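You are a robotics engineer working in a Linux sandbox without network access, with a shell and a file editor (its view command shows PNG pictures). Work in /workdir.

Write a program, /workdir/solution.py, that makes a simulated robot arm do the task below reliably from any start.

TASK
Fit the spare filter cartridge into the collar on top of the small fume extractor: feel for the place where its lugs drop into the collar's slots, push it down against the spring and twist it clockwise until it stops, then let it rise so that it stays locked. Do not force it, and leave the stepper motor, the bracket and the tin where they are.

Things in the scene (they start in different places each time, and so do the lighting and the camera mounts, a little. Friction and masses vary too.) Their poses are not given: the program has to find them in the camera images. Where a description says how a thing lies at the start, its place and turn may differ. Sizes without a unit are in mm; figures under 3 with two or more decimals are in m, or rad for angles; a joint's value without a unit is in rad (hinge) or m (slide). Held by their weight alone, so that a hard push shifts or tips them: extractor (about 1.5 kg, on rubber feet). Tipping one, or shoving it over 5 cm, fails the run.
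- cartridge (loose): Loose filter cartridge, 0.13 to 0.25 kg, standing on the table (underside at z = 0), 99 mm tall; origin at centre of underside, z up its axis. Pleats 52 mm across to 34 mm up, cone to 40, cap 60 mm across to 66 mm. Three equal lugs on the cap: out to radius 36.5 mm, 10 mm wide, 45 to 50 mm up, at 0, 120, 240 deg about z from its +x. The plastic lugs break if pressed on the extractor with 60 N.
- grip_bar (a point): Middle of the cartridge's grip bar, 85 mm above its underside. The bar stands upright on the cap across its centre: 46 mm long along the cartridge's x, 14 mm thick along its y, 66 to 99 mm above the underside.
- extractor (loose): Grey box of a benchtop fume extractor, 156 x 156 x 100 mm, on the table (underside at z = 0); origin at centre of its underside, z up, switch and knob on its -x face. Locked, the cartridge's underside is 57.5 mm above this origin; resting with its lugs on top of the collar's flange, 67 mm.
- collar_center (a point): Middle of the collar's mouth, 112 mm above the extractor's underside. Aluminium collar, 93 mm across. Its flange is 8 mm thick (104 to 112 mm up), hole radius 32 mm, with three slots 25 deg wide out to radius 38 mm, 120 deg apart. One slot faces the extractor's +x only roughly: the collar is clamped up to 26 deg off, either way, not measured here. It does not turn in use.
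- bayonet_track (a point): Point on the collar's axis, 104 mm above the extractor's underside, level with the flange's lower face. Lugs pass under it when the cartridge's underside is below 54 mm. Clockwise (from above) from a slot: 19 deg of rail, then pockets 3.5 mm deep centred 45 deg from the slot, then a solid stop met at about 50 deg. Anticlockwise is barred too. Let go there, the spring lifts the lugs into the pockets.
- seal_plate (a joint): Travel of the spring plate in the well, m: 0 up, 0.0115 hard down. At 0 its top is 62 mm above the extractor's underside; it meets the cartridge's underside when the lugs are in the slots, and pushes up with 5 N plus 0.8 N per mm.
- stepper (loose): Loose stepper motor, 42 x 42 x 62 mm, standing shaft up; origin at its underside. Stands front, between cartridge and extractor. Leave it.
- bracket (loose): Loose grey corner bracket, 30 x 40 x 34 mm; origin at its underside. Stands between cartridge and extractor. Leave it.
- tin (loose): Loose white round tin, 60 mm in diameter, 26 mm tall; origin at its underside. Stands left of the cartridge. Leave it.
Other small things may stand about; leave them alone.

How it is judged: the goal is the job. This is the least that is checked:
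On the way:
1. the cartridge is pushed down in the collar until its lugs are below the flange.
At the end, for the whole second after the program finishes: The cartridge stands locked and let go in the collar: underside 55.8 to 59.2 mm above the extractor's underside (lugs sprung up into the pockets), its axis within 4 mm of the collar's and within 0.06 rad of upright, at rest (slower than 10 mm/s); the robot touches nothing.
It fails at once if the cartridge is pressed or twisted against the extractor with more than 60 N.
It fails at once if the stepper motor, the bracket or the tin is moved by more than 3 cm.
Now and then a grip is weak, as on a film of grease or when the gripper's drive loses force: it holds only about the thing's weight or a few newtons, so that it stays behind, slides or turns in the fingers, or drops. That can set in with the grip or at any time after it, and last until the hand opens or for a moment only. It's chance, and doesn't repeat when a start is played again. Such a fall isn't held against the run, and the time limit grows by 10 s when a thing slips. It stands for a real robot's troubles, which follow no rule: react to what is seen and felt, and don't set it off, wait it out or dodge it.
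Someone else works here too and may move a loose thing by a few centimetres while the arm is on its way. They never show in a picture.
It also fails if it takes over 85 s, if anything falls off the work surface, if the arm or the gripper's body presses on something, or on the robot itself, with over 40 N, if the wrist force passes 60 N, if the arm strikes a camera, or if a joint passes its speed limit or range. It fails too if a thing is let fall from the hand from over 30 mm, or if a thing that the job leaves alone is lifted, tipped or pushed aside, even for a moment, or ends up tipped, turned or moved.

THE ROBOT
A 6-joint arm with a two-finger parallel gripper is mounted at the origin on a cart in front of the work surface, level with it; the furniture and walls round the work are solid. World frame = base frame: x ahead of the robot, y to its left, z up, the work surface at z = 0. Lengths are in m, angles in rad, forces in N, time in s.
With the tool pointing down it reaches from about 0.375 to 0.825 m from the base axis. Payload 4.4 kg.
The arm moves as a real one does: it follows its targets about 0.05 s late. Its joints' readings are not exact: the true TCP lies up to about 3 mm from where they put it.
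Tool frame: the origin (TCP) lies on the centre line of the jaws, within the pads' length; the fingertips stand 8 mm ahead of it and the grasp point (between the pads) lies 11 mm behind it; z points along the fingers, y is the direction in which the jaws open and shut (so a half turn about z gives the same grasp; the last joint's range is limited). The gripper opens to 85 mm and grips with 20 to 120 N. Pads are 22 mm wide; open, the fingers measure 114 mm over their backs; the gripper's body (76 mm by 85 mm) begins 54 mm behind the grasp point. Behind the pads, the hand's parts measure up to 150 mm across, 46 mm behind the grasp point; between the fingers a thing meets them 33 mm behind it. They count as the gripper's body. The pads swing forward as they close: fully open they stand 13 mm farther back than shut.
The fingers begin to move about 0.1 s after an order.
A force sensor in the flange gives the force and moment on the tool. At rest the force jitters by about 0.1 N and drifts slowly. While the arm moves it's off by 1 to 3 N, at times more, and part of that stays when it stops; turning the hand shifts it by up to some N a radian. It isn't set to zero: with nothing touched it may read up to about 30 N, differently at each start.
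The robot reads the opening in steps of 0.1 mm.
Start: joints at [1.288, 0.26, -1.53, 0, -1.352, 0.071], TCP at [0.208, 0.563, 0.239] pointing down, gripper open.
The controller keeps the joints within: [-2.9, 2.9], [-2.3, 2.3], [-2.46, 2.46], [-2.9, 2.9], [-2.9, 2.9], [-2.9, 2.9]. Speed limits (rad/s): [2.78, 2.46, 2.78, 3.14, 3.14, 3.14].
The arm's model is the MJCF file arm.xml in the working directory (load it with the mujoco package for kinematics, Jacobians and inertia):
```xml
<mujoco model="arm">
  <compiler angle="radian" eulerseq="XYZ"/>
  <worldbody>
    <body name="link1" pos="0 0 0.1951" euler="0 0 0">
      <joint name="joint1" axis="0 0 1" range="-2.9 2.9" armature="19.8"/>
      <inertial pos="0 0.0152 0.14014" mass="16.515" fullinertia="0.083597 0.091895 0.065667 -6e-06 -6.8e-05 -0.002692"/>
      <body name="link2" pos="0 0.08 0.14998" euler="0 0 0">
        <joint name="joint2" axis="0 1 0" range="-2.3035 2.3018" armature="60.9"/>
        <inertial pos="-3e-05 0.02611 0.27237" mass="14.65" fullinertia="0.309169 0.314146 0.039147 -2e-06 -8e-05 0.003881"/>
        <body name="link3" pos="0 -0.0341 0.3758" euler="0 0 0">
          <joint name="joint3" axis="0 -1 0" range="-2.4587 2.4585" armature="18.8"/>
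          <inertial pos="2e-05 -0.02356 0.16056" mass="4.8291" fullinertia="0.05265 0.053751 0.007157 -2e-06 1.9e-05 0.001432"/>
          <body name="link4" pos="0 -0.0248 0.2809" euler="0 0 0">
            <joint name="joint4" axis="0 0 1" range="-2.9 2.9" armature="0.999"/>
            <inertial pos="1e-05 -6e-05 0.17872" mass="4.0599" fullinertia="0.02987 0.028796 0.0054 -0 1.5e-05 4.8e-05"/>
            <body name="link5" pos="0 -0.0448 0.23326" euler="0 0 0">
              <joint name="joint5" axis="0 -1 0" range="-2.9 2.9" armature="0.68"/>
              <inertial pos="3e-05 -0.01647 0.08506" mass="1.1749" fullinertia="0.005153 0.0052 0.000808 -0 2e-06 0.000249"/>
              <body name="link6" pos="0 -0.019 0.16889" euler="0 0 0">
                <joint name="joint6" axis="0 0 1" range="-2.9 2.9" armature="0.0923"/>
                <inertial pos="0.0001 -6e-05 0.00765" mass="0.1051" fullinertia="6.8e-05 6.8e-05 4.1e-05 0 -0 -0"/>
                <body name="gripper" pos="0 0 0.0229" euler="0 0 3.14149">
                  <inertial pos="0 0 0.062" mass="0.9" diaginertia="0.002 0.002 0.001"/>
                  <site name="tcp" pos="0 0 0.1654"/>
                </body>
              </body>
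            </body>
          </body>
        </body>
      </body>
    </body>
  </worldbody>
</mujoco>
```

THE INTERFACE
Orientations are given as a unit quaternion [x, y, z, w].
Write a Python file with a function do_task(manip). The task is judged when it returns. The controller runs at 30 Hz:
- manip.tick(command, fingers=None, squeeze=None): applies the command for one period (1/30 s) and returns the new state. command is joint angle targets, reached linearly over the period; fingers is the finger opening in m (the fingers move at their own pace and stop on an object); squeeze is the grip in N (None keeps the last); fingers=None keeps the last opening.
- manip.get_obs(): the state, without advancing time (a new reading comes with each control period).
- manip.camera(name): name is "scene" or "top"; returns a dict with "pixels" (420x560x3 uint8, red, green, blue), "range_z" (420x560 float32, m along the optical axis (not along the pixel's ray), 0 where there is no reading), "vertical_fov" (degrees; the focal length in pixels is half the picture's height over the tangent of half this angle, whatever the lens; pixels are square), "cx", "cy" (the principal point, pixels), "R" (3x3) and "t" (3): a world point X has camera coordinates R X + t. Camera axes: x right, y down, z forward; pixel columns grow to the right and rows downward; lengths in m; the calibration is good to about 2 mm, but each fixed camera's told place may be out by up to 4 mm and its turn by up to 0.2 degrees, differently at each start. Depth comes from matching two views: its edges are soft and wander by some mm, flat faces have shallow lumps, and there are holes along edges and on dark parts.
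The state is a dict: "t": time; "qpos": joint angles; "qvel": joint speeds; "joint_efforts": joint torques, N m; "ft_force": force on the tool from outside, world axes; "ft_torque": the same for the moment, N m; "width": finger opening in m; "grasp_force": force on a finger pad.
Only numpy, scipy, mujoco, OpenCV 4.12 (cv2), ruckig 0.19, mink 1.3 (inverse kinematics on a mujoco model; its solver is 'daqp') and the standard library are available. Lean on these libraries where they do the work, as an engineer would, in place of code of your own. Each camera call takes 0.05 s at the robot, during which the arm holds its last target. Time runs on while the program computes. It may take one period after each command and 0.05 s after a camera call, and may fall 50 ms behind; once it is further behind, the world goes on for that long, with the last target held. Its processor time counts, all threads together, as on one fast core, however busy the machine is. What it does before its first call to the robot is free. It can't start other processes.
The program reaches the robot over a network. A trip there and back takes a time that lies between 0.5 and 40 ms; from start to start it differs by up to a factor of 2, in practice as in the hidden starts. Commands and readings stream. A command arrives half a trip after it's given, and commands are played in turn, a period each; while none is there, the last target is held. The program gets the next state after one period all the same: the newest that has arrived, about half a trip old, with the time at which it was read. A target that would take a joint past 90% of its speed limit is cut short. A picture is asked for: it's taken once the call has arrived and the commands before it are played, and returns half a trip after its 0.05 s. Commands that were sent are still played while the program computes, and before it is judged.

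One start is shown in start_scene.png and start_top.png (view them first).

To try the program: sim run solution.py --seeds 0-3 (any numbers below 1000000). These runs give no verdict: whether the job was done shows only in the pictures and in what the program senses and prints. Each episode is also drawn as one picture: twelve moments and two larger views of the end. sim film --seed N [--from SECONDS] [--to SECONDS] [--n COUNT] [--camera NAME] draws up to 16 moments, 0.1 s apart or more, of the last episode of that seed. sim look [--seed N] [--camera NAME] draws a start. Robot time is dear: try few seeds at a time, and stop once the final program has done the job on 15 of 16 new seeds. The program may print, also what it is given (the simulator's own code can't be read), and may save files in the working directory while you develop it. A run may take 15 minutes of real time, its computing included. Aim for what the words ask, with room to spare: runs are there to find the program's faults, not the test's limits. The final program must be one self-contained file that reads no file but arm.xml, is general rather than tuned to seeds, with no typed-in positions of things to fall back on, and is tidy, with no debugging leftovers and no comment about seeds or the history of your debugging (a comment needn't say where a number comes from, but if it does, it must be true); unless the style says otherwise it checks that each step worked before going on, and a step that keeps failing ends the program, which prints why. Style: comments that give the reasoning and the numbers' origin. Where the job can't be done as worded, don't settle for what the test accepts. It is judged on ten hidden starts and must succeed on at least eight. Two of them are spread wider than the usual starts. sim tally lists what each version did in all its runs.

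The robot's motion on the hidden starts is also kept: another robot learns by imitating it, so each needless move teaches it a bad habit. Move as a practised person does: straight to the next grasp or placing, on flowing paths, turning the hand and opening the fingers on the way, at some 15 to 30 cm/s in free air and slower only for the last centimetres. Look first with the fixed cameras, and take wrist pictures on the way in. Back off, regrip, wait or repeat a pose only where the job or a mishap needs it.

```bash
cd /workdir; ls -la; cat arm.xml | head -5; sim --help; python -V; nproc
```

View /workdir/start_scene.png

View /workdir/start_top.png

```text
total 672
drwxr-xr-x  3 agent agent   4096 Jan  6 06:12 .
drwxr-xr-x 23 root  root    4096 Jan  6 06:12 ..
-rw-r--r--  1 agent agent   2074 Jan  1  1970 arm.xml
drwxr-xr-x  2 agent agent   4096 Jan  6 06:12 pics
-rw-r--r--  1 agent agent 354345 Jan  1  1970 start_scene.png
-rw-r--r--  1 agent agent 312708 Jan  1  1970 start_top.png
<mujoco model="arm">
  <compiler angle="radian" eulerseq="XYZ"/>
  <worldbody>
    <body name="link1" pos="0 0 0.1951" euler="0 0 0">
      <joint name="joint1" axis="0 0 1" range="-2.9 2.9" armature="19.8"/>
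usage: sim [-h] {run,look,film,tally} ...

positional arguments:
  {run,look,film,tally}

options:
  -h, --help            show this help message and exit
Python 3.13.15
4
```

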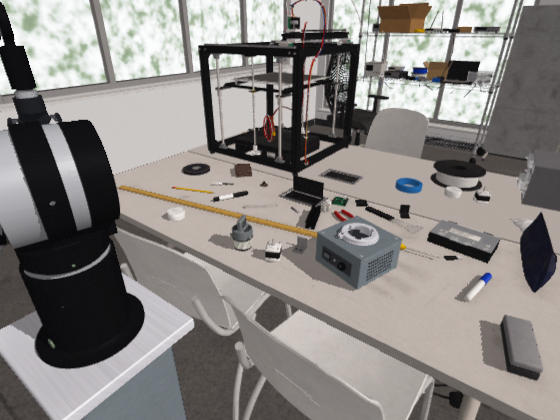

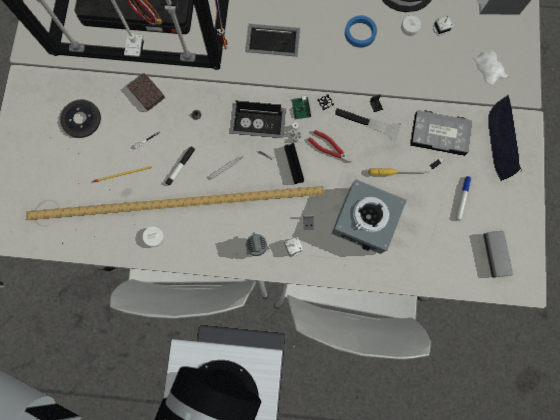

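```bash
cd /workdir; sim run --help; sim look --help; sim film --help; ls pics; mkdir -p dev; cat > dev/grab.py <<'E'
import numpy as np, pickle, time, os
def do_task(manip):
    o=manip.get_obs(); print(o)
    d={'obs':o}
    for k in range(3):
        for n in ('top','scene'):
            d[n,k]=manip.camera(n)
            print(manip.get_obs()['t'])
    c=d['top',0]; print({k:v for k,v in c.items() if k not in('pixels','range_z')})
    c=d['scene',0]; print({k:v for k,v in c.items() if k not in('pixels','range_z')})
    i=0
    while os.path.exists(f'/workdir/dev/cap{i}.pkl'): i+=1
    pickle.dump(d,open(f'/workdir/dev/cap{i}.pkl','wb')); print('saved',i)
E
time sim run dev/grab.py --seeds 0-3; ls dev pics
```

```text
usage: sim run [-h] [--seeds SEEDS] [--film] program

positional arguments:
  program

options:
  -h, --help     show this help message and exit
  --seeds SEEDS
  --film
usage: sim look [-h] [--seed SEED] [--camera CAMERA]

options:
  -h, --help       show this help message and exit
  --seed SEED
  --camera CAMERA
usage: sim film [-h] [--seed SEED] [--from START] [--to STOP] [--n N]
                [--camera CAMERA]

options:
  -h, --help       show this help message and exit
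  --seed SEED
  --from START
  --to STOP
  --n N
  --camera CAMERA
seed 0: ran (1.71 s)
  peaks (forces smoothed over 0.04 s; joint_speed as a share of its limit): {'wrist_N': 0.04, 'joint_speed': 0.0}
  printed:
    {'t': 0.0, 'qpos': array([ 1.28819556e+00,  2.60503373e-01, -1.53043963e+00,  7.92007407e-05,
           -1.35170030e+00,  7.12886208e-02]), 'qvel': array([ 0.00032904, -0.00013175, -0.00138695, -0.00040268,  0.00039662,
           -0.00016581]), 'joint_efforts': array([-2.58663415e-03, -7.24455190e+01,  4.66561786e+01, -1.32340305e+00,
            3.75925717e-03,  2.56093666e-03]), 'ft_force': array([  5.6106288 ,  10.63342316, -17.80140149]), 'ft_torque': array([ 0.26039859, -0.32838376, -0.11270488]), 'grasp_force': 0.0, 'width': 0.085375}
    0.0583
    0.125
    0.1917
    0.2583
    0.3333
    0.4
    {'vertical_fov': 44.770266805238734, 'cx': 272.7386418018266, 'cy': 201.70177848388653, 'R': array([[-0.00257006, -0.99999605,  0.00113717],
           [-0.97975173,  0.00229037, -0.20020314],
           [ 0.20019974, -0.00162868, -0.97975375]]), 't': array([-0.09404103,  0.55200952,  1.43254583])}
    {'vertical_fov': 62.45782754425938, 'cx': 274.6803314056463, 'cy': 212.12296272745027, 'R': array([[ 0.58223158, -0.81255498, -0.02758227],
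           [-0.40669806, -0.26170584, -0.87527524],
           [ 0.70399082,  0.52083054, -0.48283794]]), 't': array([-0.40201492,  0.25742909,  0.77431823])}
    saved 0
seed 1: ran (1.74 s)
  peaks (forces smoothed over 0.04 s; joint_speed as a share of its limit): {'wrist_N': 0.04, 'joint_speed': 0.0}
  printed:
    {'t': 0.0, 'qpos': array([ 1.28820082e+00,  2.60508193e-01, -1.53044696e+00,  7.39646018e-05,
           -1.35169882e+00,  7.13025348e-02]), 'qvel': array([-0.00015049,  0.00020629, -0.00128468, -0.00014294,  0.00173101,
            0.00043925]), 'joint_efforts': array([-1.21901751e-03, -7.24537890e+01,  4.66593000e+01, -1.32246647e+00,
            1.07283272e-02,  5.91122338e-03]), 'ft_force': array([  1.54199479, -10.24424699,  -4.59322163]), 'ft_torque': array([-0.09993998,  0.04730406, -0.11911968]), 'grasp_force': 0.0, 'width': 0.085375}
    0.0667
    0.1417
    0.2167
    0.2833
    0.3583
    0.4333
    {'vertical_fov': 44.770266805238734, 'cx': 272.7386418018266, 'cy': 201.70177848388653, 'R': array([[-0.01909185, -0.99981103,  0.00366216],
           [-0.98380797,  0.01813316, -0.17830609],
           [ 0.17820599, -0.00700705, -0.98396826]]), 't': array([-0.10504375,  0.52326077,  1.44067869])}
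    {'vertical_fov': 62.45782754425938, 'cx': 274.6803314056463, 'cy': 212.12296272745027, 'R': array([[ 0.5891096 , -0.80804637, -0.00330863],
           [-0.38974277, -0.28055202, -0.87714944],
           [ 0.70784917,  0.51802667, -0.48020612]]), 't': array([-0.40650165,  0.26452371,  0.75385492])}
    saved 2
seed 2: ran (1.76 s)
  peaks (forces smoothed over 0.04 s; joint_speed as a share of its limit): {'wrist_N': 0.04, 'joint_speed': 0.0}
  printed:
    {'t': 0.0, 'qpos': array([ 1.28820790e+00,  2.60508373e-01, -1.53044358e+00,  7.87101953e-05,
           -1.35170454e+00,  7.13067550e-02]), 'qvel': array([-0.00023697, -0.00022667, -0.00025155,  0.00013612,  0.001395  ,
           -0.00067571]), 'joint_efforts': array([-2.56397816e-03, -7.24593481e+01,  4.66559322e+01, -1.32352878e+00,
            4.33151131e-03, -4.50460498e-03]), 'ft_force': array([ -0.4208351 ,  -3.81564507, -15.30518231]), 'ft_torque': array([ 0.13474585,  0.2082122 , -0.05371687]), 'grasp_force': 0.0, 'width': 0.085375}
    0.0667
    0.1417
    0.225
    0.3
    0.375
    0.45
    {'vertical_fov': 44.770266805238734, 'cx': 272.7386418018266, 'cy': 201.70177848388653, 'R': array([[-0.02861044, -0.99955937, -0.00790611],
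           [-0.9803818 ,  0.02960288, -0.19487226],
           [ 0.19502044,  0.00217562, -0.98079677]]), 't': array([-0.09189512,  0.53882418,  1.46169577])}
    {'vertical_fov': 62.45782754425938, 'cx': 274.6803314056463, 'cy': 212.12296272745027, 'R': array([[ 0.59110307, -0.80658788,  0.00362628],
           [-0.39218361, -0.29133216, -0.87253515],
           [ 0.70483273,  0.51433603, -0.48853788]]), 't': array([-0.41378591,  0.2462751 ,  0.78252675])}
    saved 1
seed 3: ran (1.75 s)
  peaks (forces smoothed over 0.04 s; joint_speed as a share of its limit): {'wrist_N': 0.04, 'joint_speed': 0.0}
  printed:
    {'t': 0.0, 'qpos': array([ 1.28820280e+00,  2.60507427e-01, -1.53044883e+00,  7.81123895e-05,
           -1.35169174e+00,  7.12997630e-02]), 'qvel': array([-0.00035117,  0.00043052, -0.00061663,  0.00027416,  0.00083783,
           -0.00051286]), 'joint_efforts': array([-7.84242185e-03, -7.24686881e+01,  4.66545114e+01, -1.31645335e+00,
            7.30754484e-03, -8.66129554e-04]), 'ft_force': array([5.05159461, 0.06049103, 0.62958125]), 'ft_torque': array([-0.00511737, -0.06568824, -0.02705358]), 'grasp_force': 0.0, 'width': 0.085375}
    0.0667
    0.1417
    0.2167
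    0.2917
    0.3667
    0.4417
    {'vertical_fov': 44.770266805238734, 'cx': 272.7386418018266, 'cy': 201.70177848388653, 'R': array([[-0.01237121, -0.99990753, -0.00564577],
           [-0.98276014,  0.0132003 , -0.18441327],
           [ 0.18447074,  0.00326702, -0.98283258]]), 't': array([-0.09970185,  0.53585476,  1.46005012])}
    {'vertical_fov': 62.45782754425938, 'cx': 274.6803314056463, 'cy': 212.12296272745027, 'R': array([[ 0.61551307, -0.78778083,  0.02334577],
           [-0.36627122, -0.31215449, -0.87658711],
           [ 0.69784601,  0.53099994, -0.48067662]]), 't': array([-0.40469239,  0.25069129,  0.77723098])}
    saved 3
4 run
dev:
cap0.pkl
cap1.pkl
cap2.pkl
cap3.pkl
grab.py

pics:

real	0m12.805s
user	0m0.033s
sys	0m0.008s
```

```bash
cd /workdir; sed -i 's/^    o=manip.get_obs(); print(o)/    o=manip.get_obs()/; /print(manip.get_obs/d; /print({k/d' dev/grab.py; sim run dev/grab.py --seeds 4-15 | grep -E 'seed|saved' | paste - -
cat > dev/v.py <<'E'
import numpy as np,pickle,cv2
def cloud(c):
    h,w=c['range_z'].shape; f=h/2/np.tan(np.radians(c['vertical_fov'])/2)
    u,v=np.meshgrid(np.arange(w),np.arange(h)); z=c['range_z']
    P=np.stack([(u-c['cx'])/f*z,(v-c['cy'])/f*z,z],-1)
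    return (P-c['t'])@c['R']
if __name__=='__main__':
  ims=[]
  for i in range(16):
    d=pickle.load(open(f'dev/cap{i}.pkl','rb'))
    ims.append(cv2.resize(d['top',0]['pixels'][150:300,130:460,::-1],None,fx=1.5,fy=1.5))
  cv2.imwrite('dev/a.png',np.vstack([np.hstack(ims[i*4:i*4+4]) for i in range(4)]))
  d=pickle.load(open(f'dev/cap0.pkl','rb'))
  rows=[]
  for n,sl in(('top',np.s_[170:270,225:415]),('scene',np.s_[200:300,220:410])):
    c=d[n,0];P=cloud(c)
    z=cv2.applyColorMap(np.clip((P[...,2]+.01)/.13*255,0,255).astype('u1'),cv2.COLORMAP_TURBO);z[c['range_z']==0]=0
    rows.append(np.hstack([cv2.resize(x[sl],None,fx=5,fy=5,interpolation=cv2.INTER_NEAREST) for x in(c['pixels'][...,::-1],z)]))
    print(np.std((d[n,0]['range_z']-d[n,1]['range_z'])[sl][(d[n,0]['range_z']*d[n,1]['range_z'])[sl]>0]), np.std(d[n,0]['pixels'].astype(float)-d[n,1]['pixels']),-c['R'].T@c['t'])
  cv2.imwrite('dev/b.png',np.vstack(rows))
E
python dev/v.py
```

View /workdir/dev/a.png

View /workdir/dev/b.png

```text
seed 4: ran (1.7 s)	    saved 4
seed 5: ran (1.77 s)	    saved 6
seed 6: ran (1.74 s)	    saved 5
seed 7: ran (1.71 s)	    saved 7
seed 8: ran (1.77 s)	    saved 10
seed 9: ran (1.72 s)	    saved 8
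seed 10: ran (1.72 s)	    saved 9
seed 11: ran (1.72 s)	    saved 11
seed 12: ran (1.74 s)	    saved 13
seed 13: ran (1.72 s)	    saved 14
seed 14: ran (1.72 s)	    saved 12
seed 15: ran (1.69 s)	    saved 15
0.0052582147 1.2732249255194674 [ 0.25379529 -0.0929718   1.51416313]
0.0039137495 1.0588353285359644 [-0.20635123 -0.66257712  0.58810304]
```

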